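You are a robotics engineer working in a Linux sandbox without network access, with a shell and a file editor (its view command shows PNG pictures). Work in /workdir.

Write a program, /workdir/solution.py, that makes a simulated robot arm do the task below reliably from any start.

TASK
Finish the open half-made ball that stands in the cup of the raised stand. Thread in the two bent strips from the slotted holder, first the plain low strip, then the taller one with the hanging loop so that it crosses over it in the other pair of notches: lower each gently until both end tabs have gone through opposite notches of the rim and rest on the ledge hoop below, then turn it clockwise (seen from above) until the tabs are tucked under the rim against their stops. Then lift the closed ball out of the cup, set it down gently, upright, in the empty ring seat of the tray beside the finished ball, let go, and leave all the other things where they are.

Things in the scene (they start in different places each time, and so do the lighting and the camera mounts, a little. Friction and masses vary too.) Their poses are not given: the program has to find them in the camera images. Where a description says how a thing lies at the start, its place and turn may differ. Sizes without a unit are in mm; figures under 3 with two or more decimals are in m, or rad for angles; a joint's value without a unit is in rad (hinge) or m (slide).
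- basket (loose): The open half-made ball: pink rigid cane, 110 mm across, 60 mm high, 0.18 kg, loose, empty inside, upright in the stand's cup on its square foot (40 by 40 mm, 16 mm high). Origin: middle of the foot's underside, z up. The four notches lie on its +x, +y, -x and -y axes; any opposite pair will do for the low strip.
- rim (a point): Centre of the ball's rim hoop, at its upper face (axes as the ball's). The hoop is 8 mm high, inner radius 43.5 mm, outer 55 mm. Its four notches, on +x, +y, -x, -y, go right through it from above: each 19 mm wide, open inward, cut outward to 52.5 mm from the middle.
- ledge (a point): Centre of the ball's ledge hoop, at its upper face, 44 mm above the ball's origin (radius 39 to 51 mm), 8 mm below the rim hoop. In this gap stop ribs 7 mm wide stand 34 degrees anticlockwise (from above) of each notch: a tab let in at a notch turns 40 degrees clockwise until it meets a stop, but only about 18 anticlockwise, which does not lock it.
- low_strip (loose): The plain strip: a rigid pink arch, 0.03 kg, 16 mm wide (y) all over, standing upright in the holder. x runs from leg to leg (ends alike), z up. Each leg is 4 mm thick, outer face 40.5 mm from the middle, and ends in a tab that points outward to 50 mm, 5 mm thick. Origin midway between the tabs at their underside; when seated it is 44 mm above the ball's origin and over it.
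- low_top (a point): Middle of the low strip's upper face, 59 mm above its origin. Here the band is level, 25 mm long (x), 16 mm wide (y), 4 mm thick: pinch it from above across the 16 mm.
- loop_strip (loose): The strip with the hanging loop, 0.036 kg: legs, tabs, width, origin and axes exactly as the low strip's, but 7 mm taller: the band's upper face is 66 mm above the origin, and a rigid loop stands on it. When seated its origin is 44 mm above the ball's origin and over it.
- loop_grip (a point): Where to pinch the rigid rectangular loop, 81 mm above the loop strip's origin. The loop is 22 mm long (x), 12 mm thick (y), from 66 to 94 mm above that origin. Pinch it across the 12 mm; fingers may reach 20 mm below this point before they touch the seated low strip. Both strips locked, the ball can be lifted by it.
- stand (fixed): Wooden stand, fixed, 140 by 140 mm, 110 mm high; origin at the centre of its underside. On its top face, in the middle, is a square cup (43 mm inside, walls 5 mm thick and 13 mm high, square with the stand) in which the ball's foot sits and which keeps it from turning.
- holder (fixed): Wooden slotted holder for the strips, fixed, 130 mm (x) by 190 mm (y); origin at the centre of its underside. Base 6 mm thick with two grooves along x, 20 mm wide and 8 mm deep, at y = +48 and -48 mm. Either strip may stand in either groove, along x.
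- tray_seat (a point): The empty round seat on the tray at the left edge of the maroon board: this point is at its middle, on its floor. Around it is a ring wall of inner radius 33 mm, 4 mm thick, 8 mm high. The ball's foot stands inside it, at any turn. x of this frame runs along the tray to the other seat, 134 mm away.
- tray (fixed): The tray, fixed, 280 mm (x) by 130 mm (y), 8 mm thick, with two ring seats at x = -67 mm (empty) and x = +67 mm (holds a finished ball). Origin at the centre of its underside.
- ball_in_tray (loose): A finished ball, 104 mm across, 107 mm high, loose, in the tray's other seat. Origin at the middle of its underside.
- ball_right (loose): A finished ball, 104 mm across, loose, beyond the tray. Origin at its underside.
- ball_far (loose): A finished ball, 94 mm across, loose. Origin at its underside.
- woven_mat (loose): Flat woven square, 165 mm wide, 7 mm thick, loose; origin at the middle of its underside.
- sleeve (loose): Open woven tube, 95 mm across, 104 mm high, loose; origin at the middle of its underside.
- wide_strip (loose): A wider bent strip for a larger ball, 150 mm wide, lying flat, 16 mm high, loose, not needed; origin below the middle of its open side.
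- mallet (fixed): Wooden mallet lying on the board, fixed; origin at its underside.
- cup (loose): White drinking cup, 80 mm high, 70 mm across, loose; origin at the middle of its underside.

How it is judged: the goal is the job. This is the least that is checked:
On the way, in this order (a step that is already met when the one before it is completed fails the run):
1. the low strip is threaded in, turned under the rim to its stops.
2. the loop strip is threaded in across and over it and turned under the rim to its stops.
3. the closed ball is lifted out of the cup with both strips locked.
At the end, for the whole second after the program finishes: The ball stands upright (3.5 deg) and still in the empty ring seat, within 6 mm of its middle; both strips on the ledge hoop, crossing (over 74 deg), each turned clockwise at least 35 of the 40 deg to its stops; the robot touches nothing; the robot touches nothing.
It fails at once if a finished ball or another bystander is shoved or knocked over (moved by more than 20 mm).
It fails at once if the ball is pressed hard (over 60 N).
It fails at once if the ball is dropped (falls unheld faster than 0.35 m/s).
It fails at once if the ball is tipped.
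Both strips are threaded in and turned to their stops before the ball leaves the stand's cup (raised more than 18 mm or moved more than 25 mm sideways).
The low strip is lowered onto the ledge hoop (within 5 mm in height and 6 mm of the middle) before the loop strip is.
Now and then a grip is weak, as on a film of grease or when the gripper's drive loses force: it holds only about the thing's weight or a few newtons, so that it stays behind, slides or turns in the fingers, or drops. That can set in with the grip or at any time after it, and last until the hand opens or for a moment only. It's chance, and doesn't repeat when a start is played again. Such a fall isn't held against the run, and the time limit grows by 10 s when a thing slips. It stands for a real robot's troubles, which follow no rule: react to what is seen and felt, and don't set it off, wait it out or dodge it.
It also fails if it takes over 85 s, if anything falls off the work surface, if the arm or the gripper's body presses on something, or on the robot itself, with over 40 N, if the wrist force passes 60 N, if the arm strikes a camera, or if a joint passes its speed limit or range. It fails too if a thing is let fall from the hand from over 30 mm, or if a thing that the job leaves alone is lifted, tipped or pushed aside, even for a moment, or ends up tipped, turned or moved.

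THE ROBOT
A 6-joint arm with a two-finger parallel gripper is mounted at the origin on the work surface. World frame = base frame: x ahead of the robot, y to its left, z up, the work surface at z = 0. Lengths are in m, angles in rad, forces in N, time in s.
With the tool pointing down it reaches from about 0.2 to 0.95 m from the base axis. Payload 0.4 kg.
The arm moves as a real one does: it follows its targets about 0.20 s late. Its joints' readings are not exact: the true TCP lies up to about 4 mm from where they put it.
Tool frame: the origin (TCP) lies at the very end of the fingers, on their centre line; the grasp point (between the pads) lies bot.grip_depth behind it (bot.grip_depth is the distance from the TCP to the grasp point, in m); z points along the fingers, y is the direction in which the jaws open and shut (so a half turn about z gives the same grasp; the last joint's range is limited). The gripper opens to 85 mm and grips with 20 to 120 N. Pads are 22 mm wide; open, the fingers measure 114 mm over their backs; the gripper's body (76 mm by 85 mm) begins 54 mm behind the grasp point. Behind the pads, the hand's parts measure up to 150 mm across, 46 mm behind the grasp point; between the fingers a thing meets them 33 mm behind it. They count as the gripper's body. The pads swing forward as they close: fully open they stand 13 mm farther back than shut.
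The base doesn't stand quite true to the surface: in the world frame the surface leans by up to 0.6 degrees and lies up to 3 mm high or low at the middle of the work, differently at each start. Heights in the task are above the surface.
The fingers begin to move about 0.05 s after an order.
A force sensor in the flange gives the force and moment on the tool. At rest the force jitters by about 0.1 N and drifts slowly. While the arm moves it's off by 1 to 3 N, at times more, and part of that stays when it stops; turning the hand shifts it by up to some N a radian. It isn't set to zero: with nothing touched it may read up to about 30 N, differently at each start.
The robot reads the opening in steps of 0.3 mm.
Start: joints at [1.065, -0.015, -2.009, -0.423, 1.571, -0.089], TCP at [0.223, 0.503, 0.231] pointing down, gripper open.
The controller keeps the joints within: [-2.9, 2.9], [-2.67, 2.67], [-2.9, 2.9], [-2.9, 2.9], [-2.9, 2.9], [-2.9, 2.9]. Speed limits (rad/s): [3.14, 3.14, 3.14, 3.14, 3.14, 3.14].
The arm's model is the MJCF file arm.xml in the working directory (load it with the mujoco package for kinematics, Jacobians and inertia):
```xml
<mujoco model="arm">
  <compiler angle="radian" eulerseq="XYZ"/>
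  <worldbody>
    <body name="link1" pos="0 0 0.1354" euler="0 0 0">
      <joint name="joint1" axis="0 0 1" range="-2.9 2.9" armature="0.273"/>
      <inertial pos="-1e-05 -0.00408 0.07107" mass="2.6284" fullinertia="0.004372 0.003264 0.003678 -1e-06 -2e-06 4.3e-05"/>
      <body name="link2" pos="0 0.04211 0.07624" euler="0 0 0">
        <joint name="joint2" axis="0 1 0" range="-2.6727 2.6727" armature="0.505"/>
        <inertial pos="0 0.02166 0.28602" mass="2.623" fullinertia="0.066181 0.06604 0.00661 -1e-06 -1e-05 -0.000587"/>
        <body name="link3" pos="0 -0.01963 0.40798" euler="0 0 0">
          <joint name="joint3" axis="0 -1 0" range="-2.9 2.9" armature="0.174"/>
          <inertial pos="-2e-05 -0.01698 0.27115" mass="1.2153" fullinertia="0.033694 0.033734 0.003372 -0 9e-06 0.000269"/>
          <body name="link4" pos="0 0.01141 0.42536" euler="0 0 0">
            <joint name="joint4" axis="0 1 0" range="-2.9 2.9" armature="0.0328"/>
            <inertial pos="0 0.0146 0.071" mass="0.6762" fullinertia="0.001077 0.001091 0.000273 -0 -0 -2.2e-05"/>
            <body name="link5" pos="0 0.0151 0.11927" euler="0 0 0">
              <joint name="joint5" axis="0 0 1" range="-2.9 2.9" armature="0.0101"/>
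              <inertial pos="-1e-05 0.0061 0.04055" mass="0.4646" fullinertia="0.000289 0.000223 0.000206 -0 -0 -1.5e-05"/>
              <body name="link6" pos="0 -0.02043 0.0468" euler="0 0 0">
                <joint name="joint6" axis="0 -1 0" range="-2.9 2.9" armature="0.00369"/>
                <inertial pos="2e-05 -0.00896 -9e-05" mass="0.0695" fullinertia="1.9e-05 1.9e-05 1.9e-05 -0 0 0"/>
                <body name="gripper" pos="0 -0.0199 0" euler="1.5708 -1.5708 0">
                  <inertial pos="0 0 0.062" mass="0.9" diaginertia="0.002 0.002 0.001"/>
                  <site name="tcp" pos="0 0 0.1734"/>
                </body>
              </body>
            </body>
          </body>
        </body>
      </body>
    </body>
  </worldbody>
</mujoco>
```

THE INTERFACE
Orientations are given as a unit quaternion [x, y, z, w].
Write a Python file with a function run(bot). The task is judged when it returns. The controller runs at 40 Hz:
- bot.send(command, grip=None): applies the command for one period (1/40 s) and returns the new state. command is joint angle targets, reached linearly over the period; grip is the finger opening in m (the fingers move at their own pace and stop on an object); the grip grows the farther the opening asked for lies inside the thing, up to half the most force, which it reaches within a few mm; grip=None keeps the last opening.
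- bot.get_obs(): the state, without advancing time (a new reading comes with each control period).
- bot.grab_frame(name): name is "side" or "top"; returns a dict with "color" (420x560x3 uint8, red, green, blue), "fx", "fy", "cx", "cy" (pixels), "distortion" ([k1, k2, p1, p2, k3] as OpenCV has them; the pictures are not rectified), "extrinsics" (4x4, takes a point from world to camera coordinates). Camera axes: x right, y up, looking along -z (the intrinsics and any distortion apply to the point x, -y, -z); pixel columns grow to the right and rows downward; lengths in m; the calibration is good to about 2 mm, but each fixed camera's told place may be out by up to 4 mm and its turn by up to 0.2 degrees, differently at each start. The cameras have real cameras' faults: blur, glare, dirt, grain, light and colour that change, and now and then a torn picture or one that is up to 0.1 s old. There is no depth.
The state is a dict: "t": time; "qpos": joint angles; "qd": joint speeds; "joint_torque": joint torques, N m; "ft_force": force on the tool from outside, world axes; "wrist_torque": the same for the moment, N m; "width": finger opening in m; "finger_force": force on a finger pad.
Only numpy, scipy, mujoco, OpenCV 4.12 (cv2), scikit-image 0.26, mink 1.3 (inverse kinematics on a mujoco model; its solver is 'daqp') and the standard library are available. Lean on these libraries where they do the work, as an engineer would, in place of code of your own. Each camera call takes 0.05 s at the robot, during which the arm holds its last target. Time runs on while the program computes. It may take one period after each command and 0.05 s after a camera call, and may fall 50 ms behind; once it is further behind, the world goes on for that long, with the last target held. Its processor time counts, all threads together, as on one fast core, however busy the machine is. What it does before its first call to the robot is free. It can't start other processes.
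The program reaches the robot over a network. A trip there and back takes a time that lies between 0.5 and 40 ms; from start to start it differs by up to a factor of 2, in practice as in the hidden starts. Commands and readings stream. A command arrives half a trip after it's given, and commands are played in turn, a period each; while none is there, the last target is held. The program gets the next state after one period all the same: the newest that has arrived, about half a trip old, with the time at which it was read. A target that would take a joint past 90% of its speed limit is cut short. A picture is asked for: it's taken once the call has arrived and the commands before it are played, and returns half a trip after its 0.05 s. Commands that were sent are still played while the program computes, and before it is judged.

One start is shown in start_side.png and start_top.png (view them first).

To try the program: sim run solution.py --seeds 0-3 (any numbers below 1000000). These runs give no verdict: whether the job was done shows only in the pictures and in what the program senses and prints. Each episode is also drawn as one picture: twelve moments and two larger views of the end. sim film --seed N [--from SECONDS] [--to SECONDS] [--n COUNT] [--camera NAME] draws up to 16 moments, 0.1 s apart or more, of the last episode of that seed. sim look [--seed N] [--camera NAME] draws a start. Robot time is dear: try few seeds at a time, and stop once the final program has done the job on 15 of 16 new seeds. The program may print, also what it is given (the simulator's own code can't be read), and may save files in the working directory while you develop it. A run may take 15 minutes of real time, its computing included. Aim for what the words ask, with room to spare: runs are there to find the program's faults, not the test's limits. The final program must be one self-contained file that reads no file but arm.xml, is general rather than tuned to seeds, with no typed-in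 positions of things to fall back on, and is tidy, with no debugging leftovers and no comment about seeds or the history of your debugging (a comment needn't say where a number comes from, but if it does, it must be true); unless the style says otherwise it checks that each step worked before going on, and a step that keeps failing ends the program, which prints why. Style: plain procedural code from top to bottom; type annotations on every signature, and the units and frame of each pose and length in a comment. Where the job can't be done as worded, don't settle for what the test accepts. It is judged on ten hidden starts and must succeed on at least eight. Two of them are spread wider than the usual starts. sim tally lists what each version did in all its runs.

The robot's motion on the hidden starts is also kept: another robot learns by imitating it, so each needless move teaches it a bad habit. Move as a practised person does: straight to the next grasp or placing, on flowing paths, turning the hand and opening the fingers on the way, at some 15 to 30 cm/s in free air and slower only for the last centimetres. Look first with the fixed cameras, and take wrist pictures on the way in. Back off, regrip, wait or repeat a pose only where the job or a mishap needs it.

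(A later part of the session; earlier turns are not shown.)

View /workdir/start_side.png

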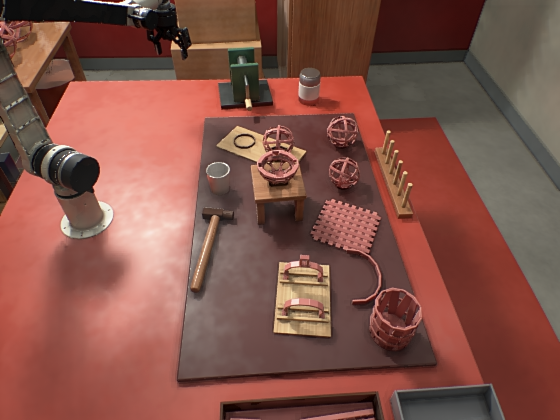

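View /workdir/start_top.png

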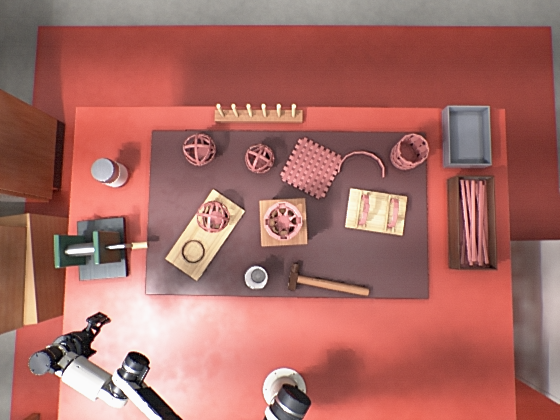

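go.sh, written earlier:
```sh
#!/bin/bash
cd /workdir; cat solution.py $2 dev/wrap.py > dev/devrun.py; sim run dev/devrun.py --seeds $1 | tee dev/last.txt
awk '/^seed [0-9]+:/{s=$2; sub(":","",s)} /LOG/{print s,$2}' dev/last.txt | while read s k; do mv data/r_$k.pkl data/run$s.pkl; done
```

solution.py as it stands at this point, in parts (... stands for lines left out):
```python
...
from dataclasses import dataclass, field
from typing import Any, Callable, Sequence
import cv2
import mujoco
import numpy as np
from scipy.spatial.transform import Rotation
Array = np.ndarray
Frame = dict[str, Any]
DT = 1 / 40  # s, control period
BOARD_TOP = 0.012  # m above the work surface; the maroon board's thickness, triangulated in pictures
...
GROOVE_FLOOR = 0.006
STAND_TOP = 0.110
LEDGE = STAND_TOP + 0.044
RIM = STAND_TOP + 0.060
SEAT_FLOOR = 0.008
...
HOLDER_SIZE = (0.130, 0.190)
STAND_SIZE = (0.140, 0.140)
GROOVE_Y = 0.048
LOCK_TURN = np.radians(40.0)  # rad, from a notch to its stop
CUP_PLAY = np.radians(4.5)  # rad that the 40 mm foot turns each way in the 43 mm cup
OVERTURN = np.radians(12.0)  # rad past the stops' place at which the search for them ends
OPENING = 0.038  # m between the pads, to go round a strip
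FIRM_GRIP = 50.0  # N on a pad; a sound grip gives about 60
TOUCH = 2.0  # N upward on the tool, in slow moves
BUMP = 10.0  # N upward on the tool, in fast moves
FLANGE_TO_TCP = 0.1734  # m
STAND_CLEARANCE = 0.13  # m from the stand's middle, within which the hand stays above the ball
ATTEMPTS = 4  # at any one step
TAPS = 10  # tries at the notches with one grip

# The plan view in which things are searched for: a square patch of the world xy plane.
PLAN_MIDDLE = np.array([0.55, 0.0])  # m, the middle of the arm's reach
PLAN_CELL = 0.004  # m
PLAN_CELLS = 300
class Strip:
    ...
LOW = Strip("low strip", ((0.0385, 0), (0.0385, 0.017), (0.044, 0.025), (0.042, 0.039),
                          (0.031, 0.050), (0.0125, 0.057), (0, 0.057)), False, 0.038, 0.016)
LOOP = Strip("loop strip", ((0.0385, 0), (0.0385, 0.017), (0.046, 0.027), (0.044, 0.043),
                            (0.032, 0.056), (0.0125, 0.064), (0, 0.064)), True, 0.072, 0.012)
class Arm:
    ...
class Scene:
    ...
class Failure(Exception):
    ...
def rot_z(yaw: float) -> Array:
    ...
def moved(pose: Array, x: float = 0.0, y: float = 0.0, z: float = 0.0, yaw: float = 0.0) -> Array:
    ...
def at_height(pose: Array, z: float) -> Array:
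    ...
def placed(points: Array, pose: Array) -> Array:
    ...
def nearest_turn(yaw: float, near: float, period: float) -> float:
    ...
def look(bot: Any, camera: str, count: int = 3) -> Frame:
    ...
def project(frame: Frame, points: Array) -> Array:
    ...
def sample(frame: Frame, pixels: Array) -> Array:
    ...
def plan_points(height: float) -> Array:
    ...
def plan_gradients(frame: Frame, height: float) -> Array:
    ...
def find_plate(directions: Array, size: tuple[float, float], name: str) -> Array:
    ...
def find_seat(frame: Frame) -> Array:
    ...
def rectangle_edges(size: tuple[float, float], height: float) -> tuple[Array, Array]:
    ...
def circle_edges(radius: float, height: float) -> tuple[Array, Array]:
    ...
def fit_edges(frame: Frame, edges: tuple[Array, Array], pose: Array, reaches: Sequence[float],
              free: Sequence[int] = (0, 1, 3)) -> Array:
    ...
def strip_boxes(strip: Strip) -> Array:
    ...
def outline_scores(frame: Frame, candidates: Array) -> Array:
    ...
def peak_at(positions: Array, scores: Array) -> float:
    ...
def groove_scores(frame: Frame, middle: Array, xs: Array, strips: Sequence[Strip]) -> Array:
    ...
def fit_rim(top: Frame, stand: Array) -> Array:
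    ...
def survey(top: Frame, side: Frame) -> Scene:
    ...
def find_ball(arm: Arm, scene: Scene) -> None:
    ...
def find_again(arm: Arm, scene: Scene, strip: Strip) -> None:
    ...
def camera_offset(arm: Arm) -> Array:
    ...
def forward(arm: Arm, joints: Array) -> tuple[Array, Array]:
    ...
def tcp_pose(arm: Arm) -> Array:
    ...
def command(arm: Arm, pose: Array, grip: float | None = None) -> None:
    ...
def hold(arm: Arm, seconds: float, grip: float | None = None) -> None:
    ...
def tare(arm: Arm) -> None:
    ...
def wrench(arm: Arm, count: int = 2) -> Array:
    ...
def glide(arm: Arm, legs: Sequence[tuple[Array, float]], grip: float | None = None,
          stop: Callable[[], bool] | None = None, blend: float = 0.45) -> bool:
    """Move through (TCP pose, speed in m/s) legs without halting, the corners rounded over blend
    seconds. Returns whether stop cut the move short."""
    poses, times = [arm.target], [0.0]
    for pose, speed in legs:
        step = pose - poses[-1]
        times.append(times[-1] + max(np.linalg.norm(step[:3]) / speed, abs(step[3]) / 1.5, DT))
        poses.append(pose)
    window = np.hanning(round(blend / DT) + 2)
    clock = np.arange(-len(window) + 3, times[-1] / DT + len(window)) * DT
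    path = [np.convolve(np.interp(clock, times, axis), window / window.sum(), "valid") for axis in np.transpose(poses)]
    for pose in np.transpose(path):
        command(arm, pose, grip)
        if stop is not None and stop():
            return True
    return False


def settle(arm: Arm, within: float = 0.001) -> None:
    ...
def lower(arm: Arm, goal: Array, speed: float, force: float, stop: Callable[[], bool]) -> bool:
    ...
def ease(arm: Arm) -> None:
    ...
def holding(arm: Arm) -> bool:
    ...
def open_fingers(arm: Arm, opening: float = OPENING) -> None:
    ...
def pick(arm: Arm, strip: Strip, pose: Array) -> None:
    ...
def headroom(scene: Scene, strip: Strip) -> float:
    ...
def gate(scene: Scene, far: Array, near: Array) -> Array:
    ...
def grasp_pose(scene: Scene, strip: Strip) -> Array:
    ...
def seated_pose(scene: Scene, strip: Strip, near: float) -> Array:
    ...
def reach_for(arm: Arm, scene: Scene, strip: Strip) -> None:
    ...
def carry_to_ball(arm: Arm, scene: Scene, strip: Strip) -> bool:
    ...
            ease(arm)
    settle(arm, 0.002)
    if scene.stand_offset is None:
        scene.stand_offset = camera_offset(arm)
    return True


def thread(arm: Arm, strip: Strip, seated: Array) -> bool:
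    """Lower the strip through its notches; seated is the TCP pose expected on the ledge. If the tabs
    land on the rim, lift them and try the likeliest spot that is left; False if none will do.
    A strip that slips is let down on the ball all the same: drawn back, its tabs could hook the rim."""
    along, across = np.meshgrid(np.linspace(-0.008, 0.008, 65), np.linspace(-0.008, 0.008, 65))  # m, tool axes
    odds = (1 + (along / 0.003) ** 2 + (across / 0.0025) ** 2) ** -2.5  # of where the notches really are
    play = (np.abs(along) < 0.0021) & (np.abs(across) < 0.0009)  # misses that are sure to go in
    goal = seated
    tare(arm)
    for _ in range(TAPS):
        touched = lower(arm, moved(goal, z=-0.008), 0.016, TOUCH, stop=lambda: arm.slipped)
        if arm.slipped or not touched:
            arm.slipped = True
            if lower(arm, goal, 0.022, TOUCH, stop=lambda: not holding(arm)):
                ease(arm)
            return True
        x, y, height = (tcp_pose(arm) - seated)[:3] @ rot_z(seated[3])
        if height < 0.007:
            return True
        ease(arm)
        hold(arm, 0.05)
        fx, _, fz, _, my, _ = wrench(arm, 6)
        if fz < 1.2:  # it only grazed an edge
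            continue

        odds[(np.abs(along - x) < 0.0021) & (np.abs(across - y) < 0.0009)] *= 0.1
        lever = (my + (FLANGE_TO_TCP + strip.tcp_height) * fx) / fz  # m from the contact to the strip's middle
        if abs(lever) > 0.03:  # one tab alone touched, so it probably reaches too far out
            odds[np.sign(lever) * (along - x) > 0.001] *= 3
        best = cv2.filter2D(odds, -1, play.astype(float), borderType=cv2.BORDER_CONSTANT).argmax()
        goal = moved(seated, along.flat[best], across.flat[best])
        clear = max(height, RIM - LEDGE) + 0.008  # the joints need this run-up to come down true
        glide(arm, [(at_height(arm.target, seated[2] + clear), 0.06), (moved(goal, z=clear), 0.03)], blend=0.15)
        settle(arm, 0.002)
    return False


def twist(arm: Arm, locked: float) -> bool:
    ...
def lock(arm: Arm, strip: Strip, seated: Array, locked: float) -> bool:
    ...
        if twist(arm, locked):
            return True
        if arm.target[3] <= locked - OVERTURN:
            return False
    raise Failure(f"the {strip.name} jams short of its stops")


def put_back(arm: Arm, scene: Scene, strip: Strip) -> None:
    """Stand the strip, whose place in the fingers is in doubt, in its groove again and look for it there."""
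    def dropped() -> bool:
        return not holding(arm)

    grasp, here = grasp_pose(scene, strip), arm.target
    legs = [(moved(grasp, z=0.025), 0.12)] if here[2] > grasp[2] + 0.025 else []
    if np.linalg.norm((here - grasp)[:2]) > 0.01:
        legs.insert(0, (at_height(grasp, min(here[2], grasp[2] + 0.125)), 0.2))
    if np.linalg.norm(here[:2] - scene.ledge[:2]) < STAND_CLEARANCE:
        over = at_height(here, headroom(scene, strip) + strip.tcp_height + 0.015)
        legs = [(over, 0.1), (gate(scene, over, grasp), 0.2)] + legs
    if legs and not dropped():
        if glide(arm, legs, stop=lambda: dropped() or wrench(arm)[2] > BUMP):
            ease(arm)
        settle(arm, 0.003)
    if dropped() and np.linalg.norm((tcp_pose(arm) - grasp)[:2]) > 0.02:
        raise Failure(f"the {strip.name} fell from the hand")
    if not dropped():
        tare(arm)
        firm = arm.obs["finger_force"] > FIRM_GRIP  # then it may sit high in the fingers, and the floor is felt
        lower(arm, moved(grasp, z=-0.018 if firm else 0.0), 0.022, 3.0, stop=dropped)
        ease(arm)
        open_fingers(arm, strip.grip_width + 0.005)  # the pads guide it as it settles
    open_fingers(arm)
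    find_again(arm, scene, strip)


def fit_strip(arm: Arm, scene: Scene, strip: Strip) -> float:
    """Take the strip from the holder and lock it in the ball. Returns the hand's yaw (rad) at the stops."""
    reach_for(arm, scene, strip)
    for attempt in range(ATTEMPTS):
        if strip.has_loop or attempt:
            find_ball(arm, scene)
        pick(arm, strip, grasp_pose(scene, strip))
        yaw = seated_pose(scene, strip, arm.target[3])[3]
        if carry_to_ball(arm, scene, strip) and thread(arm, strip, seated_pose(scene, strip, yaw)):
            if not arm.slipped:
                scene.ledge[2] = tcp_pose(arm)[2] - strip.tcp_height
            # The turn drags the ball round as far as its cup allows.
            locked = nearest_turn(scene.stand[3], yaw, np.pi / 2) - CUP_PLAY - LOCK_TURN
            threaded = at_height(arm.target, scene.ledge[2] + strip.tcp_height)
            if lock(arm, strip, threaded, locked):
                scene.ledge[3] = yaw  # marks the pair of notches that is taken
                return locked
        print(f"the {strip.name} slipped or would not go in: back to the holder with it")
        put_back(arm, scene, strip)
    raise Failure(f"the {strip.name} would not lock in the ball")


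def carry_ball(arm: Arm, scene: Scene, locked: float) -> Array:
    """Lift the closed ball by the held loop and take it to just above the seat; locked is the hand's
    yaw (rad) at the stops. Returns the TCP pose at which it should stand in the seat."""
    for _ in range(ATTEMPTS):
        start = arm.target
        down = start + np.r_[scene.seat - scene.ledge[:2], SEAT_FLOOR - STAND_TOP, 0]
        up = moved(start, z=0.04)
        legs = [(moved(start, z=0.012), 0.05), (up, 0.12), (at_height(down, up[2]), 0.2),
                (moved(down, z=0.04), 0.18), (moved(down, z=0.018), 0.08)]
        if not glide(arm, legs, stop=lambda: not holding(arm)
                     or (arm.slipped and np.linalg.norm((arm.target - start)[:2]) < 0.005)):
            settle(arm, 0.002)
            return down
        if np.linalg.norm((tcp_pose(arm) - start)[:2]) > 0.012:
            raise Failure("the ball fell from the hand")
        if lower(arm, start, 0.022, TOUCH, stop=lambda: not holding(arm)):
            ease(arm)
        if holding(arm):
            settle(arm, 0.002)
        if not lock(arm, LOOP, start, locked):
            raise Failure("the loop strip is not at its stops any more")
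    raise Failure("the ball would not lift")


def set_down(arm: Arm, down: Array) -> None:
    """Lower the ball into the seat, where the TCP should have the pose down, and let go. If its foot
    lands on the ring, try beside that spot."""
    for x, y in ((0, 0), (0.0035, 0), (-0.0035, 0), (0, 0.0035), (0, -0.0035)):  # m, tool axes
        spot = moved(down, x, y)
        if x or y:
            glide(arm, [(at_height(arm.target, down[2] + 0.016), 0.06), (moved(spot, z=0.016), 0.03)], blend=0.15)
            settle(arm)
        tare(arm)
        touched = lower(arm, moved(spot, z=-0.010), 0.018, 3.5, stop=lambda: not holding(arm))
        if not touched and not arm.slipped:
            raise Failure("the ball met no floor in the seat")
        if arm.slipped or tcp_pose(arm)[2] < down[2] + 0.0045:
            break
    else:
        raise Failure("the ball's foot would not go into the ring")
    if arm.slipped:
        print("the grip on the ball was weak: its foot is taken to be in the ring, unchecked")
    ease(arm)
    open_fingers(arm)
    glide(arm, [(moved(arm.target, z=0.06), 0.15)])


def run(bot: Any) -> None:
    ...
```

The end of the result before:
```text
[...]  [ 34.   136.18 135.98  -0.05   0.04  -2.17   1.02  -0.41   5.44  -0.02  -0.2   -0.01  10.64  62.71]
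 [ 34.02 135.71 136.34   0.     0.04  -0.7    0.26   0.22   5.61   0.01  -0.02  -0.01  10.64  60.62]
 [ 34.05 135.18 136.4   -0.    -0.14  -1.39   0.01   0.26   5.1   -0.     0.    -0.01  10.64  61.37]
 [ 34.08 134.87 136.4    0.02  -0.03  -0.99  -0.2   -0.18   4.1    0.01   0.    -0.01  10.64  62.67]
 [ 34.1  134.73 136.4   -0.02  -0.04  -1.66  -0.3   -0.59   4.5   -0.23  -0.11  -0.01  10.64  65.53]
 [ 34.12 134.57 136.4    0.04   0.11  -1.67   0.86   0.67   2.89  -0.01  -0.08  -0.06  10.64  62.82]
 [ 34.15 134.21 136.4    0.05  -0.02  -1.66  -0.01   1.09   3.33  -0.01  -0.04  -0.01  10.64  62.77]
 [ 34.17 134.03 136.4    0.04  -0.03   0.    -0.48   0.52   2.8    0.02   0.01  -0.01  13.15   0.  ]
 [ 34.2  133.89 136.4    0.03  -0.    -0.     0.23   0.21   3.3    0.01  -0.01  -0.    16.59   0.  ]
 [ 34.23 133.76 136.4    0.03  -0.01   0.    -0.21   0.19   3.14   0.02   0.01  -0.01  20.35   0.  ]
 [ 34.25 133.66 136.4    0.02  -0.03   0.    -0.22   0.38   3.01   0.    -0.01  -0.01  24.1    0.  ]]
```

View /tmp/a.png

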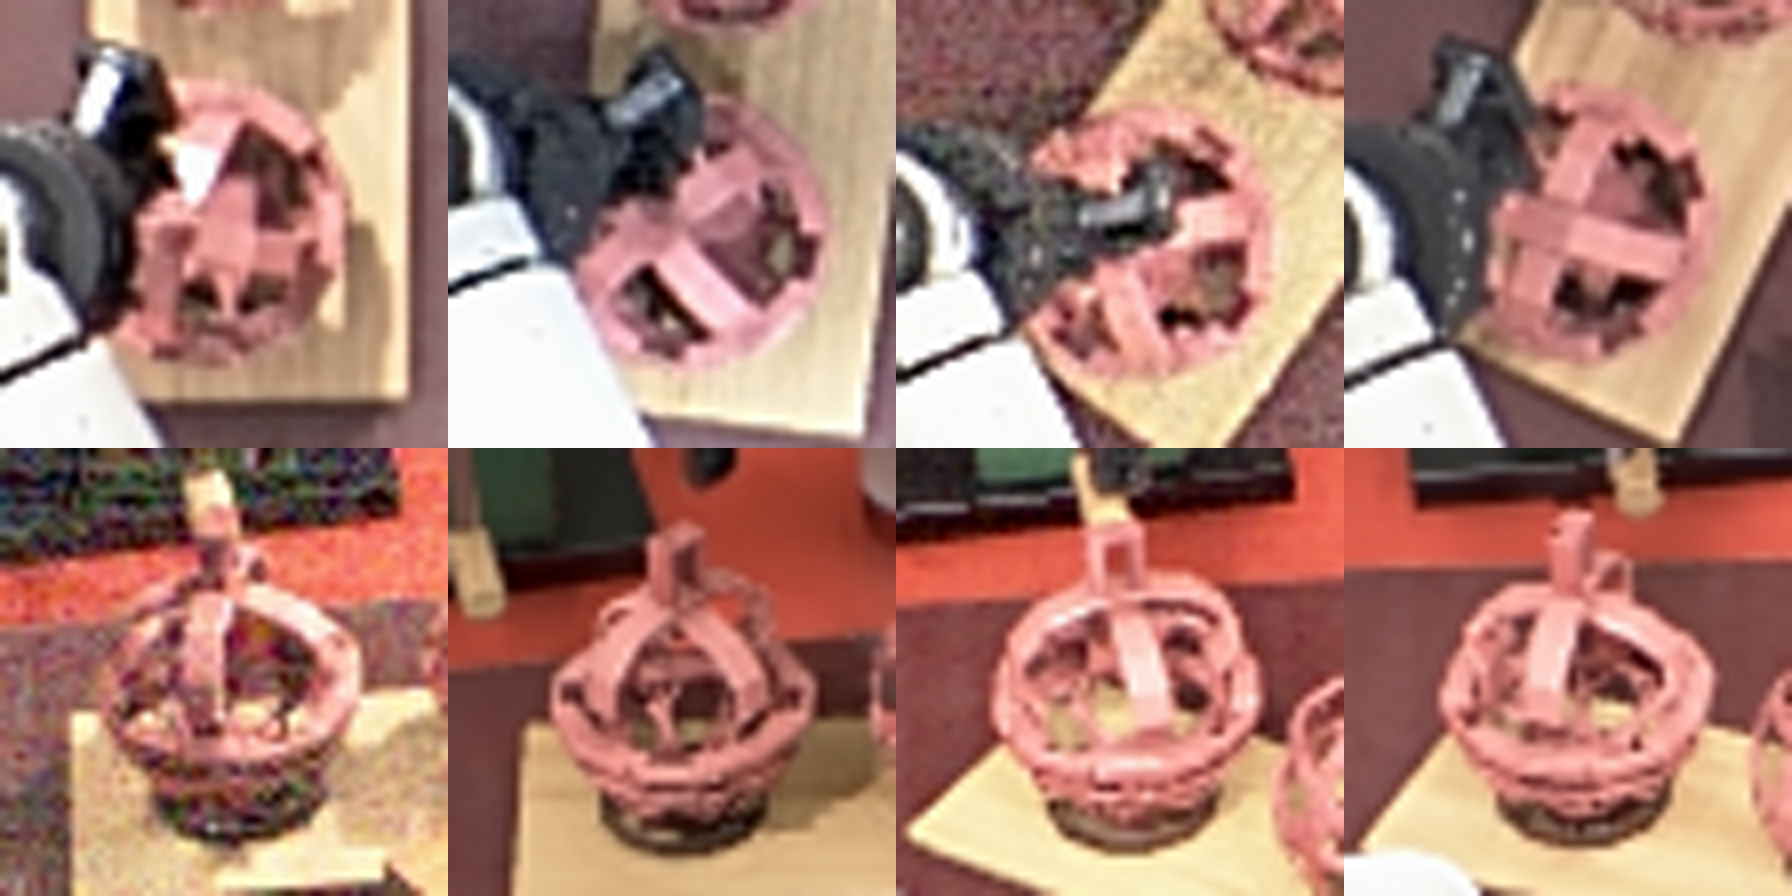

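```bash
cd /workdir; python - <<'E'
s=open('solution.py').read()
def sub(a,b):
    global s
    assert s.count(a)==1,(s.count(a),a); s=s.replace(a,b)
sub("TAPS = 10","TAPS = 9"); sub("abs(step[3]) / 1.5","abs(step[3]) / TURN_SPEED")
sub("FLANGE_TO_TCP =","TURN_SPEED = 1.3  # rad/s of the hand in free air\nFLANGE_TO_TCP =")
a=s.index('def thread('); b=s.index('def put_back(')
s=s[:a]+'''def look_at_ball(arm: Arm, scene: Scene, strip: Strip) -> None:
    """Move the held strip out of the top camera's way, find the ball anew and come back over it."""
    over = at_height(arm.target, headroom(scene, strip) + strip.tcp_height)
    way = scene.holder[:2] - over[:2]
    glide(arm, [(over, 0.12), (over + np.r_[0.16 * way / np.linalg.norm(way), 0, 0], 0.25)])
    settle(arm, 0.01)
    find_ball(arm, scene)
    hover = moved(seated_pose(scene, strip, over[3]), z=RIM - LEDGE + 0.011)
    glide(arm, [(at_height(hover, over[2]), 0.25), (hover, 0.1)], stop=lambda: wrench(arm, 4)[2] > 6)
    settle(arm, 0.002)


def thread(arm: Arm, scene: Scene, strip: Strip, yaw: float) -> bool:
    """Lower the strip through the notches near this yaw (rad) onto the ledge. If the tabs land on the
    rim, lift them and try the likeliest spot that is left; False if none will do.
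    A strip that slips is let down on the ball all the same: drawn back, its tabs could hook the rim."""
    along, across = np.meshgrid(np.linspace(-0.008, 0.008, 65), np.linspace(-0.008, 0.008, 65))  # m, tool axes
    prior = (1 + (along / 0.003) ** 2 + (across / 0.0025) ** 2) ** -2.5  # odds of where the notches really are
    play = (np.abs(along) < 0.0021) & (np.abs(across) < 0.0009)  # misses that are sure to go in
    odds = prior.copy()
    for tap in range(TAPS):
        if tap and tap % 3 == 0:  # the touches may have turned the ball, which makes them count for less
            look_at_ball(arm, scene, strip)
            odds = np.sqrt(odds * prior)
        seated = seated_pose(scene, strip, yaw)
        best = cv2.filter2D(odds, -1, play.astype(float), borderType=cv2.BORDER_CONSTANT).argmax()
        goal = moved(seated, along.flat[best], across.flat[best])
        if tap:
            glide(arm, [(at_height(goal, arm.target[2]), 0.03)], blend=0.15)
            settle(arm, 0.002)
        if tap % 3 == 0:
            tare(arm)
        touched = lower(arm, moved(goal, z=-0.008), 0.016, TOUCH, stop=lambda: arm.slipped)
        if arm.slipped or not touched:
            arm.slipped = True
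            if lower(arm, goal, 0.022, TOUCH, stop=lambda: not holding(arm)):
                ease(arm)
            return True
        x, y, height = (tcp_pose(arm) - seated)[:3] @ rot_z(seated[3])
        if height < 0.007:
            return True

        clear = max(height, RIM - LEDGE) + 0.008  # the joints need this run-up to come down true
        glide(arm, [(at_height(arm.target, seated[2] + clear), 0.08)], blend=0.12)
        fx, _, fz, _, my, _ = wrench(arm, 9)
        if fz > 1.2:  # or else it only grazed an edge, and the spot is as good as before
            odds[(np.abs(along - x) < 0.0021) & (np.abs(across - y) < 0.0009)] *= 0.1
            lever = (my + (FLANGE_TO_TCP + strip.tcp_height) * fx) / fz  # m from the contact to the strip's middle
            if abs(lever) > 0.03:  # one tab alone touched, so it probably reaches too far out
                odds[np.sign(lever) * (along - x) > 0.001] *= 3
    return False


def twist(arm: Arm, locked: float) -> bool:
    """Turn the seated strip clockwise until its stops are felt, which should be near the yaw locked (rad).
    The sensor's zero shifts as the hand turns, so a stop is a steep rise in torque over a few degrees."""
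    ledge, rate, turns, torques = tcp_pose(arm)[2], 0.0, [], []
    while arm.target[3] > locked - OVERTURN and not arm.slipped:
        rate = min(rate + 3.0 * DT, 0.9, max(0.19, 4.0 * (arm.target[3] - locked)))  # rad/s
        height = ledge + np.clip(0.0003 + 0.0003 * wrench(arm, 4)[2], 0, 0.0025)  # keeps the tabs light
        command(arm, arm.target + [0, 0, min(height - arm.target[2], 0.04 * DT), -rate * DT])
        turns.append(max(turns[-1:] + [locked - tcp_pose(arm)[3]]))
        torques.append(wrench(arm)[5])
        rise = torques[-1] - np.interp(turns[-1] - np.radians(4), turns, torques)
        at_stops = turns[-1] > -np.radians(3) and rise > 0.25
        if at_stops or rise > 0.6 or (turns[-1] - turns[0] > np.radians(5) and wrench(arm)[2] > BUMP):
            relaxed = tcp_pose(arm)[3] + np.radians(2)  # or the foot stays wedged in the cup
            glide(arm, [(np.r_[arm.target[:3], relaxed], 0.03)], blend=0.1)
            hold(arm, 0.15)
            return at_stops and not arm.slipped
    return False


def lock(arm: Arm, strip: Strip, seated: Array, locked: float) -> bool:
    """Turn the strip, which is through its notches at the TCP pose seated, to its stops near the yaw
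    locked (rad). If it slips or jams, let it settle and grip it afresh. False if it meets no stop."""
    for attempt in range(ATTEMPTS):
        if arm.slipped or attempt:
            print(f"the {strip.name} slipped or jammed on the ball: gripping it afresh")
            open_fingers(arm)
            pick(arm, strip, np.r_[seated[:3], tcp_pose(arm)[3]])
            lower(arm, moved(arm.target, z=-0.008), 0.016, TOUCH, stop=lambda: arm.slipped)
        if twist(arm, locked):
            return True
        if arm.target[3] <= locked - OVERTURN:
            glide(arm, [(moved(arm.target, z=0.01), 0.03)], blend=0.15)
            hold(arm, 0.4)
            if wrench(arm, 6)[2] < -1.0:  # the ball's weight
                raise Failure(f"the {strip.name} is caught under the rim but meets no stop")
            return False
    raise Failure(f"the {strip.name} keeps slipping or jamming short of its stops")


'''+s[b:]
sub("thread(arm, strip, seated_pose(scene, strip, yaw)):","thread(arm, scene, strip, yaw):")
sub("moved(spot, z=-0.010), 0.018, 3.5","moved(spot, z=-0.010), 0.015, 3.5")
sub("(moved(down, z=0.018), 0.08)]","(moved(down, z=0.016), 0.08)]")
open('solution.py','w').write(s)
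i=open('dev/inj.py').read()
a=i.index('def thread'); b=i.index('def lock')
i=i[:a]+'''def thread(arm,scene,strip,yaw):
    k='loop' if strip.has_loop else 'low'; keep=scene.stand_offset
    if k+'_miss' in PLAN and k+'_miss' not in _done: _done.add(k+'_miss'); scene.stand_offset=keep+np.r_[rot_z(yaw)@[*PLAN[k+'_miss'],0],0]
    _arm(k+'_drop',strip,10,14,.001); r=_t0(arm,scene,strip,yaw); scene.stand_offset=keep; return r
'''+i[b:]
open('dev/inj.py','w').write(i)
E
mk(){ echo "PLAN=$2" | cat - dev/inj.py > dev/inj_$1.py; }
mk B "dict(low_miss=(-.002,.0035),loop_drop=1)"; mk C "dict(loop_miss=(-.002,.002))"
for p in B:21 C:16; do echo "=== $p"; dev/go.sh ${p#*:} dev/inj_${p%:*}.py | grep -v -e drawn -e printed -e LOG -e '1 run'; done
```

```text
=== B:21
seed 21: ran (69.88 s, 0.31 s of it while the program computed)
  peaks (forces smoothed over 0.04 s; joint_speed as a share of its limit): {'wrist_N': 11.52, 'joint_speed': 0.49}
     lower[thread] True above goal 21.3 xy [ 591.8 -194.4] t 11.3
     lower[thread] True above goal 21.4 xy [ 591.8 -193.4] t 12.9
     lower[thread] True above goal 20.7 xy [ 591.8 -196.9] t 14.7
     ball [0.2 0.3] 1.0
     lower[thread] True above goal 21.3 xy [ 587.7 -204.9] t 19.2
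     lower[thread] True above goal 19.3 xy [ 588.  -206.6] t 21.0
     lower[thread] True above goal 19.8 xy [ 590.2 -206.4] t 22.7
     ball [0.1 0.6] 2.5
     lower[thread] True above goal 21.2 xy [ 585.  -219.4] t 27.7
     lower[thread] True above goal 21.4 xy [ 582.7 -218.2] t 29.3
     lower[thread] True above goal 21.3 xy [ 583.5 -221.2] t 31.0
    the low strip slipped or would not go in: back to the holder with it
     lower[put_back] True above goal 18.3 xy [ 659.9 -213.1] t 36.9
     ball [-0.   0.7] 1.9
     lower[thread] True above goal 6.4 xy [217.1 587.2] t 44.2
     twist True 3.9 Fz 5.9 t 46.6
     ball [-0.2 -0.2] -3.6
    the loop strip slipped or would not go in: back to the holder with it
     lower[put_back] False above goal 4.2 xy [ 664.6 -117.1] t 52.5
     ball [-0.  -0.1] -3.7
      INJECT at 58.2917
     lower[thread] False above goal 33.1 xy [ 605.1 -159.8] t 58.4
     lower[thread] True above goal 19.2 xy [ 605.1 -159.8] t 58.8
    the loop strip slipped or jammed on the ball: gripping it afresh
     lower[lock] True above goal 8.3 xy [ 605.4 -158.4] t 60.4
     twist True 3.2 Fz 1.6 t 62.6
     lower[set_down] True above goal 8.8 xy [360.1 439.1] t 67.1
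    done: the closed ball is set down in the seat
    GRIP@6.42 open@37.17 GRIP@38.62 open@46.62 GRIP@50.46 WEAK@50.91 open@52.73 GRIP@54.59 open@58.34 GRIP@58.74 open@58.99 GRIP@60.19 open@67.32
=== C:16
seed 16: ran (71.47 s, 0.32 s of it while the program computed)
  peaks (forces smoothed over 0.04 s; joint_speed as a share of its limit): {'wrist_N': 23.64, 'joint_speed': 0.46}
    the low strip slipped or would not go in: back to the holder with it
     lower[put_back] False above goal -0.0 xy [ 485.7 -288.4] t 6.6
     ball [ 0. -0.] -0.1
     lower[thread] True above goal 6.9 xy [494.5 308.7] t 12.8
     twist True 3.9 Fz 0.7 t 15.1
     ball [-0.2  0.3] -4.2
     lower[thread] True above goal 23.1 xy [ 340.7 -469.4] t 23.4
     lower[thread] True above goal 22.4 xy [ 340.7 -467.9] t 24.9
     lower[thread] True above goal 23.3 xy [ 341.9 -470.9] t 26.4
     ball [-0.   0.1] -0.6
     lower[thread] True above goal 23.4 xy [ 312.3 -490. ] t 31.7
     lower[thread] True above goal 21.1 xy [ 312.3 -490. ] t 33.2
     lower[thread] True above goal 21.2 xy [ 313.8 -488.8] t 34.9
     ball [-0.2  0.8] 1.1
     lower[thread] True above goal 20.2 xy [ 295.8 -497.8] t 40.3
     lower[thread] True above goal 20.3 xy [ 298.8 -496.3] t 42.0
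     lower[thread] True above goal 24.1 xy [ 301.3 -499.3] t 43.5
    the loop strip slipped or would not go in: back to the holder with it
     lower[put_back] True above goal 20.4 xy [ 482.  -384.4] t 49.2
     ball [0.3 0.2] 2.3
    the loop strip slipped or would not go in: back to the holder with it
     lower[put_back] False above goal 0.3 xy [ 482.7 -384.4] t 51.4
     ball [0.2 0.4] 2.3
     lower[thread] True above goal 22.9 xy [ 288.1 -507.1] t 57.6
     lower[thread] True above goal 22.6 xy [ 288.9 -505.8] t 59.1
     lower[thread] True above goal 7.7 xy [ 288.9 -505.8] t 61.5
     twist True 3.7 Fz 0.6 t 63.8
     lower[set_down] True above goal 8.3 xy [527.1 181.2] t 68.7
    done: the closed ball is set down in the seat
    GRIP@6.18 WEAK@6.43 open@6.73 GRIP@7.83 open@15.11 GRIP@18.92 open@49.43 GRIP@51.15 WEAK@51.38 open@51.58 GRIP@52.94 open@68.89
```

```bash
cd /workdir; grep -n "print(" solution.py; awk 'length>120{print FILENAME": "FNR" "length}' solution.py; sed -n 1,125p solution.py; echo ...; sed -n '/^def groove_scores/,/^def settle/p' solution.py; sed -n '/^def put_back/,$p' solution.py
```

```text
657:            print(f"the {strip.name} slipped or jammed on the ball: gripping it afresh")
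717:        print(f"the {strip.name} slipped or would not go in: back to the holder with it")
763:        print("the grip on the ball was weak: its foot is taken to be in the ring, unchecked")
784:        print("done: the closed ball is set down in the seat")
786:        print(f"gave up: {failure}")
"""Close the half-made cane ball with its two strips and set it in the tray's empty seat.

Units are m, rad, N, N m and s. A *pose* is [x, y, z, yaw] in the world frame: an upright thing's
origin and its turn about z, or the TCP with the fingers down and the tool's x axis at that yaw.
"""
from dataclasses import dataclass, field
from typing import Any, Callable, Sequence

import cv2
import mujoco
import numpy as np
from scipy.spatial.transform import Rotation

Array = np.ndarray
Frame = dict[str, Any]

DT = 1 / 40  # s, control period
BOARD_TOP = 0.012  # m above the work surface; the maroon board's thickness, triangulated in pictures

# Heights in m above the board.
GROOVE_FLOOR = 0.006
STAND_TOP = 0.110
LEDGE = STAND_TOP + 0.044
RIM = STAND_TOP + 0.060
SEAT_FLOOR = 0.008

# Sizes in m, along the thing's own x and y.
HOLDER_SIZE = (0.130, 0.190)
STAND_SIZE = (0.140, 0.140)
GROOVE_Y = 0.048

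LOCK_TURN = np.radians(40.0)  # rad, from a notch to its stop
CUP_PLAY = np.radians(4.5)  # rad that the 40 mm foot turns each way in the 43 mm cup
OVERTURN = np.radians(12.0)  # rad past the stops' place at which the search for them ends
OPENING = 0.038  # m between the pads, to go round a strip
FIRM_GRIP = 50.0  # N on a pad; a sound grip gives about 60
TOUCH = 2.0  # N upward on the tool, in slow moves
BUMP = 10.0  # N upward on the tool, in fast moves
TURN_SPEED = 1.3  # rad/s of the hand in free air
FLANGE_TO_TCP = 0.1734  # m
STAND_CLEARANCE = 0.13  # m from the stand's middle, within which the hand stays above the ball
ATTEMPTS = 4  # at any one step
TAPS = 9  # tries at the notches with one grip

# The plan view in which things are searched for: a square patch of the world xy plane.
PLAN_MIDDLE = np.array([0.55, 0.0])  # m, the middle of the arm's reach
PLAN_CELL = 0.004  # m
PLAN_CELLS = 300


@dataclass(frozen=True)
class Strip:
    """A strip's dimensions, in m in its own frame."""
    name: str
    arch: tuple[tuple[float, float], ...]  # (x, z) of half the band's centre line, fitted to pictures
    has_loop: bool
    tcp_height: float  # of the fingertips when it is held
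    grip_width: float


LOW = Strip("low strip", ((0.0385, 0), (0.0385, 0.017), (0.044, 0.025), (0.042, 0.039),
                          (0.031, 0.050), (0.0125, 0.057), (0, 0.057)), False, 0.038, 0.016)
LOOP = Strip("loop strip", ((0.0385, 0), (0.0385, 0.017), (0.046, 0.027), (0.044, 0.043),
                            (0.032, 0.056), (0.0125, 0.064), (0, 0.064)), True, 0.072, 0.012)


@dataclass
class Arm:
    """The robot, its kinematic model and what was last sent to and read from it."""
    bot: Any
    model: Any
    data: Any
    obs: dict[str, Any]
    joints: Array  # rad, last target
    target: Array  # pose of the TCP, last target
    wrenches: list[Array] = field(default_factory=list)  # [N, N m] readings, tool axes
    zero: Array = field(default_factory=lambda: np.zeros(6))  # the reading with nothing touched
    gripping: bool = False
    slipped: bool = False  # the grip has been weak at some time since the fingers closed


@dataclass
class Scene:
    """Where things are, as the top camera has them (poses; the seat as world xy in m)."""
    stand: Array
    rim_seen: Array  # the stand's pose fitted to the outline of the ball's rim at the start
    holder: Array
    holder_from_side: Array  # the same pose as the side camera has it
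    strips: dict[Strip, Array]
    ledge: Array  # centre of the ledge hoop's upper face, turned as the ball is
    seat: Array
    holder_offset: Array | None = None  # see camera_offset; measured at the holder
    stand_offset: Array | None = None  # and at the stand


class Failure(Exception):
    """A step kept failing; the message says which and why."""


# ---------------------------------------------------------------- geometry

def rot_z(yaw: float) -> Array:
    """Rotation matrix of yaw (rad) about z."""
    c, s = np.cos(yaw), np.sin(yaw)
    return np.array([[c, -s, 0.0], [s, c, 0.0], [0.0, 0.0, 1.0]])


def moved(pose: Array, x: float = 0.0, y: float = 0.0, z: float = 0.0, yaw: float = 0.0) -> Array:
    """The pose shifted along its own axes (m), then turned (rad)."""
    return pose + np.r_[rot_z(pose[3]) @ [x, y, z], yaw]


def at_height(pose: Array, z: float) -> Array:
    """The pose with its world z (m) replaced."""
    return np.array([pose[0], pose[1], z, pose[3]])


def placed(points: Array, pose: Array) -> Array:
    """Points (m) of a thing's own frame, in the world frame."""
    return points @ rot_z(pose[3]).T + pose[:3]


def nearest_turn(yaw: float, near: float, period: float) -> float:
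    """Of the angles yaw + k * period, the one closest to near (all rad)."""
    return yaw + period * round((near - yaw) / period)
...
def groove_scores(frame: Frame, middle: Array, xs: Array, strips: Sequence[Strip]) -> Array:
    """Outline scores [strip, x] of strips standing at xs (m) along the groove through the pose middle."""
    ys = (-0.002, 0.0, 0.002)
    shapes = [np.resize(strip_boxes(strip), strip_boxes(LOOP).shape) for strip in strips]
    candidates = np.array([placed(boxes, moved(middle, x, y)) for boxes in shapes for x in xs for y in ys])
    return outline_scores(frame, candidates).reshape(len(strips), len(xs), len(ys)).max(2)


def fit_rim(top: Frame, stand: Array) -> Array:
    """The stand's pose, shifted until the ball's rim over it lies on its outline in the picture."""
    return fit_edges(top, circle_edges(0.055, RIM), stand, (1.5, 1, 1), free=(0, 1))


def survey(top: Frame, side: Frame) -> Scene:
    """Find the seat, the holder, the stand and the strips."""
    seat = find_seat(top)
    directions = plan_gradients(top, GROOVE_FLOOR)
    directions[np.linalg.norm(plan_points(0)[..., :2] - seat, axis=-1) < 0.12] = 0  # the tray is wooden too
    holder_edges = rectangle_edges(HOLDER_SIZE, GROOVE_FLOOR / 2)
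    holder = fit_edges(top, holder_edges, find_plate(directions, HOLDER_SIZE, "holder"), (3, 2, 1.5))
    holder_from_side = fit_edges(side, holder_edges, holder, (5, 4, 3, 2, 1.5))
    stand = find_plate(plan_gradients(top, STAND_TOP), STAND_SIZE, "stand")
    stand = fit_edges(top, rectangle_edges(STAND_SIZE, STAND_TOP), stand, (3, 2, 1.5))

    xs = np.linspace(-0.009, 0.009, 7)
    scores = {y: groove_scores(top, moved(holder, 0, y, GROOVE_FLOOR), xs, (LOW, LOOP)) ** 2
              + groove_scores(side, moved(holder_from_side, 0, y, GROOVE_FLOOR), xs, (LOW, LOOP)) ** 2
              for y in (GROOVE_Y, -GROOVE_Y)}
    low_y = max(scores, key=lambda y: scores[y][0].max() + scores[-y][1].max())
    strips = {LOW: moved(holder, peak_at(xs, scores[low_y][0]), low_y, GROOVE_FLOOR),
              LOOP: moved(holder, peak_at(xs, scores[-low_y][1]), -low_y, GROOVE_FLOOR)}
    return Scene(stand, fit_rim(top, stand), holder, holder_from_side, strips, moved(stand, z=LEDGE), seat)


def find_ball(arm: Arm, scene: Scene) -> None:
    """Update how the ball sits in the play of its cup, from its rim and its notches, which look dark.
    The hand must be away from it."""
    top = look(arm.bot, "top")
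    shift = np.clip(fit_rim(top, scene.stand) - scene.rim_seen, -0.002, 0.002)
    yaws = np.radians(np.arange(-16, 16.1, 0.5))
    notches = np.array([rot_z(k * np.pi / 2) @ [x, y, RIM] for k in range(4) for x in (0.046, 0.048, 0.050)
                        for y in np.linspace(-0.009, 0.009, 7)])
    points = np.array([placed(notches, moved(scene.stand + shift, yaw=yaw)) for yaw in yaws])
    brightness = sample(top, project(top, points)).mean((1, 2))
    darkness = np.maximum((brightness.min() + brightness.max()) / 2 - brightness, 0) + 1e-9
    yaw = scene.stand[3] + np.clip(darkness @ yaws / darkness.sum(), -CUP_PLAY, CUP_PLAY)
    scene.ledge = np.r_[(scene.stand + shift)[:2], scene.ledge[2], nearest_turn(yaw, scene.ledge[3], np.pi / 2)]


def find_again(arm: Arm, scene: Scene, strip: Strip) -> None:
    """Update where along its groove the strip stands, from the side camera."""
    y = ((scene.strips[strip] - scene.holder)[:3] @ rot_z(scene.holder[3]))[1]
    xs = np.linspace(-0.036, 0.036, 25)
    scores = groove_scores(look(arm.bot, "side"), moved(scene.holder_from_side, 0, y, GROOVE_FLOOR), xs, [strip])[0]
    scene.strips[strip] = moved(scene.holder, peak_at(xs, scores), y, GROOVE_FLOOR)


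def camera_offset(arm: Arm) -> Array:
    """What to add to a pose seen by the top camera to get it in the arm's own readings ([x, y, 0, 0],
    m, world axes), from where that camera sees the white barrel of the wrist. The arm must be still."""
    radius, rear, front = 0.0295, -0.085, 0.001  # m, along joint 5's axis from link 5; from pictures
    top = look(arm.bot, "top")
    arm.obs = arm.bot.get_obs()
    tcp_pose(arm)
    link = arm.data.body("link5")
    axis = link.xmat.reshape(3, 3)[:, 2]
    barrel = np.r_[link.xpos, np.arctan2(axis[1], axis[0])]
    _, eye_y, eye_z = (np.linalg.inv(top["extrinsics"])[:3, 3] - barrel[:3]) @ rot_z(barrel[3])
    facing = np.arctan2(eye_y, eye_z)
    points, tangents = [], []
    for sign in (1, -1):
        flank = facing + sign * np.arccos(radius / np.hypot(eye_y, eye_z))
        for x in np.linspace(rear + 0.006, front - 0.008, 20):
            points.append([x, radius * np.sin(flank), radius * np.cos(flank)])
            tangents.append([-sign, 0, 0])
        for x, way, angles in ((front, 1, np.linspace(0.3, 0.8, 6)), (rear, -1, np.linspace(0.55, 0.95, 6))):
            for angle in facing + sign * angles:
                points.append([x, radius * np.sin(angle), radius * np.cos(angle)])
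                tangents.append([0, way * np.cos(angle), -way * np.sin(angle)])
    return barrel - fit_edges(top, (np.array(points), np.array(tangents)), barrel, (4, 3, 2, 1.5), free=(0, 1))


# ---------------------------------------------------------------- motion

def forward(arm: Arm, joints: Array) -> tuple[Array, Array]:
    """The TCP's position (m) and rotation matrix in the world frame."""
    arm.data.qpos[:] = joints
    mujoco.mj_kinematics(arm.model, arm.data)
    return arm.data.site("tcp").xpos.copy(), arm.data.site("tcp").xmat.reshape(3, 3).copy()


def tcp_pose(arm: Arm) -> Array:
    """The TCP's pose by the latest joint readings."""
    position, axes = forward(arm, arm.obs["qpos"])
    return np.r_[position, nearest_turn(np.arctan2(axes[1, 0], axes[0, 0]), arm.target[3], 2 * np.pi)]


def command(arm: Arm, pose: Array, grip: float | None = None) -> None:
    """Aim the TCP at a pose near the last one for one period; grip is the opening in m."""
    wanted = rot_z(pose[3]) @ np.diag([1.0, -1.0, -1.0])
    jacobian = np.zeros((6, 6))
    for _ in range(3):
        position, axes = forward(arm, arm.joints)
        mujoco.mj_comPos(arm.model, arm.data)
        mujoco.mj_jacSite(arm.model, arm.data, jacobian[:3], jacobian[3:], arm.model.site("tcp").id)
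        error = np.r_[pose[:3] - position, Rotation.from_matrix(wanted @ axes.T).as_rotvec()]
        arm.joints = arm.joints + np.linalg.solve(jacobian, error)
    arm.target = pose.copy()
    arm.obs = arm.bot.send(arm.joints, grip)
    arm.slipped |= arm.gripping and arm.obs["finger_force"] < FIRM_GRIP
    axes = rot_z(tcp_pose(arm)[3])
    arm.wrenches.append(np.r_[arm.obs["ft_force"] @ axes, arm.obs["wrist_torque"] @ axes])


def hold(arm: Arm, seconds: float, grip: float | None = None) -> None:
    """Keep the last target."""
    for _ in range(round(seconds / DT)):
        command(arm, arm.target, grip)


def tare(arm: Arm) -> None:
    """Take the last few force readings for zero."""
    arm.zero = np.mean(arm.wrenches[-6:], axis=0)


def wrench(arm: Arm, count: int = 2) -> Array:
    """Force (N) and moment (N m) on the tool over the last readings: tool x, across the jaws, up."""
    return np.mean(arm.wrenches[-count:], axis=0) - arm.zero


def glide(arm: Arm, legs: Sequence[tuple[Array, float]], grip: float | None = None,
          stop: Callable[[], bool] | None = None, blend: float = 0.45) -> bool:
    """Move through (TCP pose, speed in m/s) legs without halting, the corners rounded over blend
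    seconds. Returns whether stop cut the move short."""
    poses, times = [arm.target], [0.0]
    for pose, speed in legs:
        step = pose - poses[-1]
        times.append(times[-1] + max(np.linalg.norm(step[:3]) / speed, abs(step[3]) / TURN_SPEED, DT))
        poses.append(pose)
    window = np.hanning(round(blend / DT) + 2)
    clock = np.arange(-len(window) + 3, times[-1] / DT + len(window)) * DT
    path = [np.convolve(np.interp(clock, times, axis), window / window.sum(), "valid") for axis in np.transpose(poses)]
    for pose in np.transpose(path):
        command(arm, pose, grip)
        if stop is not None and stop():
            return True
    return False


def settle(arm: Arm, within: float = 0.001) -> None:
def put_back(arm: Arm, scene: Scene, strip: Strip) -> None:
    """Stand the strip, whose place in the fingers is in doubt, in its groove again and look for it there."""
    def dropped() -> bool:
        return not holding(arm)

    grasp, here = grasp_pose(scene, strip), arm.target
    legs = [(moved(grasp, z=0.025), 0.12)] if here[2] > grasp[2] + 0.025 else []
    if np.linalg.norm((here - grasp)[:2]) > 0.01:
        legs.insert(0, (at_height(grasp, min(here[2], grasp[2] + 0.125)), 0.2))
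    if np.linalg.norm(here[:2] - scene.ledge[:2]) < STAND_CLEARANCE:
        over = at_height(here, headroom(scene, strip) + strip.tcp_height + 0.015)
        legs = [(over, 0.1), (gate(scene, over, grasp), 0.2)] + legs
    if legs and not dropped():
        if glide(arm, legs, stop=lambda: dropped() or wrench(arm)[2] > BUMP):
            ease(arm)
        settle(arm, 0.003)
    if dropped() and np.linalg.norm((tcp_pose(arm) - grasp)[:2]) > 0.02:
        raise Failure(f"the {strip.name} fell from the hand")
    if not dropped():
        tare(arm)
        firm = arm.obs["finger_force"] > FIRM_GRIP  # then it may sit high in the fingers, and the floor is felt
        lower(arm, moved(grasp, z=-0.018 if firm else 0.0), 0.022, 3.0, stop=dropped)
        ease(arm)
        open_fingers(arm, strip.grip_width + 0.005)  # the pads guide it as it settles
    open_fingers(arm)
    find_again(arm, scene, strip)


def fit_strip(arm: Arm, scene: Scene, strip: Strip) -> float:
    """Take the strip from the holder and lock it in the ball. Returns the hand's yaw (rad) at the stops."""
    reach_for(arm, scene, strip)
    for attempt in range(ATTEMPTS):
        if strip.has_loop or attempt:
            find_ball(arm, scene)
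        pick(arm, strip, grasp_pose(scene, strip))
        yaw = seated_pose(scene, strip, arm.target[3])[3]
        if carry_to_ball(arm, scene, strip) and thread(arm, scene, strip, yaw):
            if not arm.slipped:
                scene.ledge[2] = tcp_pose(arm)[2] - strip.tcp_height
            # The turn drags the ball round as far as its cup allows.
            locked = nearest_turn(scene.stand[3], yaw, np.pi / 2) - CUP_PLAY - LOCK_TURN
            threaded = at_height(arm.target, scene.ledge[2] + strip.tcp_height)
            if lock(arm, strip, threaded, locked):
                scene.ledge[3] = yaw  # marks the pair of notches that is taken
                return locked
        print(f"the {strip.name} slipped or would not go in: back to the holder with it")
        put_back(arm, scene, strip)
    raise Failure(f"the {strip.name} would not lock in the ball")


def carry_ball(arm: Arm, scene: Scene, locked: float) -> Array:
    """Lift the closed ball by the held loop and take it to just above the seat; locked is the hand's
    yaw (rad) at the stops. Returns the TCP pose at which it should stand in the seat."""
    for _ in range(ATTEMPTS):
        start = arm.target
        down = start + np.r_[scene.seat - scene.ledge[:2], SEAT_FLOOR - STAND_TOP, 0]
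        up = moved(start, z=0.04)
        legs = [(moved(start, z=0.012), 0.05), (up, 0.12), (at_height(down, up[2]), 0.2),
                (moved(down, z=0.04), 0.18), (moved(down, z=0.016), 0.08)]
        if not glide(arm, legs, stop=lambda: not holding(arm)
                     or (arm.slipped and np.linalg.norm((arm.target - start)[:2]) < 0.005)):
            settle(arm, 0.002)
            return down
        if np.linalg.norm((tcp_pose(arm) - start)[:2]) > 0.012:
            raise Failure("the ball fell from the hand")
        if lower(arm, start, 0.022, TOUCH, stop=lambda: not holding(arm)):
            ease(arm)
        if holding(arm):
            settle(arm, 0.002)
        if not lock(arm, LOOP, start, locked):
            raise Failure("the loop strip is not at its stops any more")
    raise Failure("the ball would not lift")


def set_down(arm: Arm, down: Array) -> None:
    """Lower the ball into the seat, where the TCP should have the pose down, and let go. If its foot
    lands on the ring, try beside that spot."""
    for x, y in ((0, 0), (0.0035, 0), (-0.0035, 0), (0, 0.0035), (0, -0.0035)):  # m, tool axes
        spot = moved(down, x, y)
        if x or y:
            glide(arm, [(at_height(arm.target, down[2] + 0.016), 0.06), (moved(spot, z=0.016), 0.03)], blend=0.15)
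            settle(arm)
        tare(arm)
        touched = lower(arm, moved(spot, z=-0.010), 0.015, 3.5, stop=lambda: not holding(arm))
        if not touched and not arm.slipped:
            raise Failure("the ball met no floor in the seat")
        if arm.slipped or tcp_pose(arm)[2] < down[2] + 0.0045:
            break
    else:
        raise Failure("the ball's foot would not go into the ring")
    if arm.slipped:
        print("the grip on the ball was weak: its foot is taken to be in the ring, unchecked")
    ease(arm)
    open_fingers(arm)
    glide(arm, [(moved(arm.target, z=0.06), 0.15)])


def run(bot: Any) -> None:
    """Do the job; if a step keeps failing, stop and print why."""
    cv2.setNumThreads(1)
    model = mujoco.MjModel.from_xml_path("arm.xml")
    data = mujoco.MjData(model)
    obs = bot.get_obs()
    arm = Arm(bot, model, data, obs, np.array(obs["qpos"]), np.zeros(4))
    arm.target = tcp_pose(arm)
    try:
        scene = survey(look(bot, "top"), look(bot, "side"))
        hold(arm, DT)  # a first force reading
        fit_strip(arm, scene, LOW)
        open_fingers(arm)
        locked = fit_strip(arm, scene, LOOP)
        set_down(arm, carry_ball(arm, scene, locked))
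        print("done: the closed ball is set down in the seat")
    except Failure as failure:
        print(f"gave up: {failure}")
```

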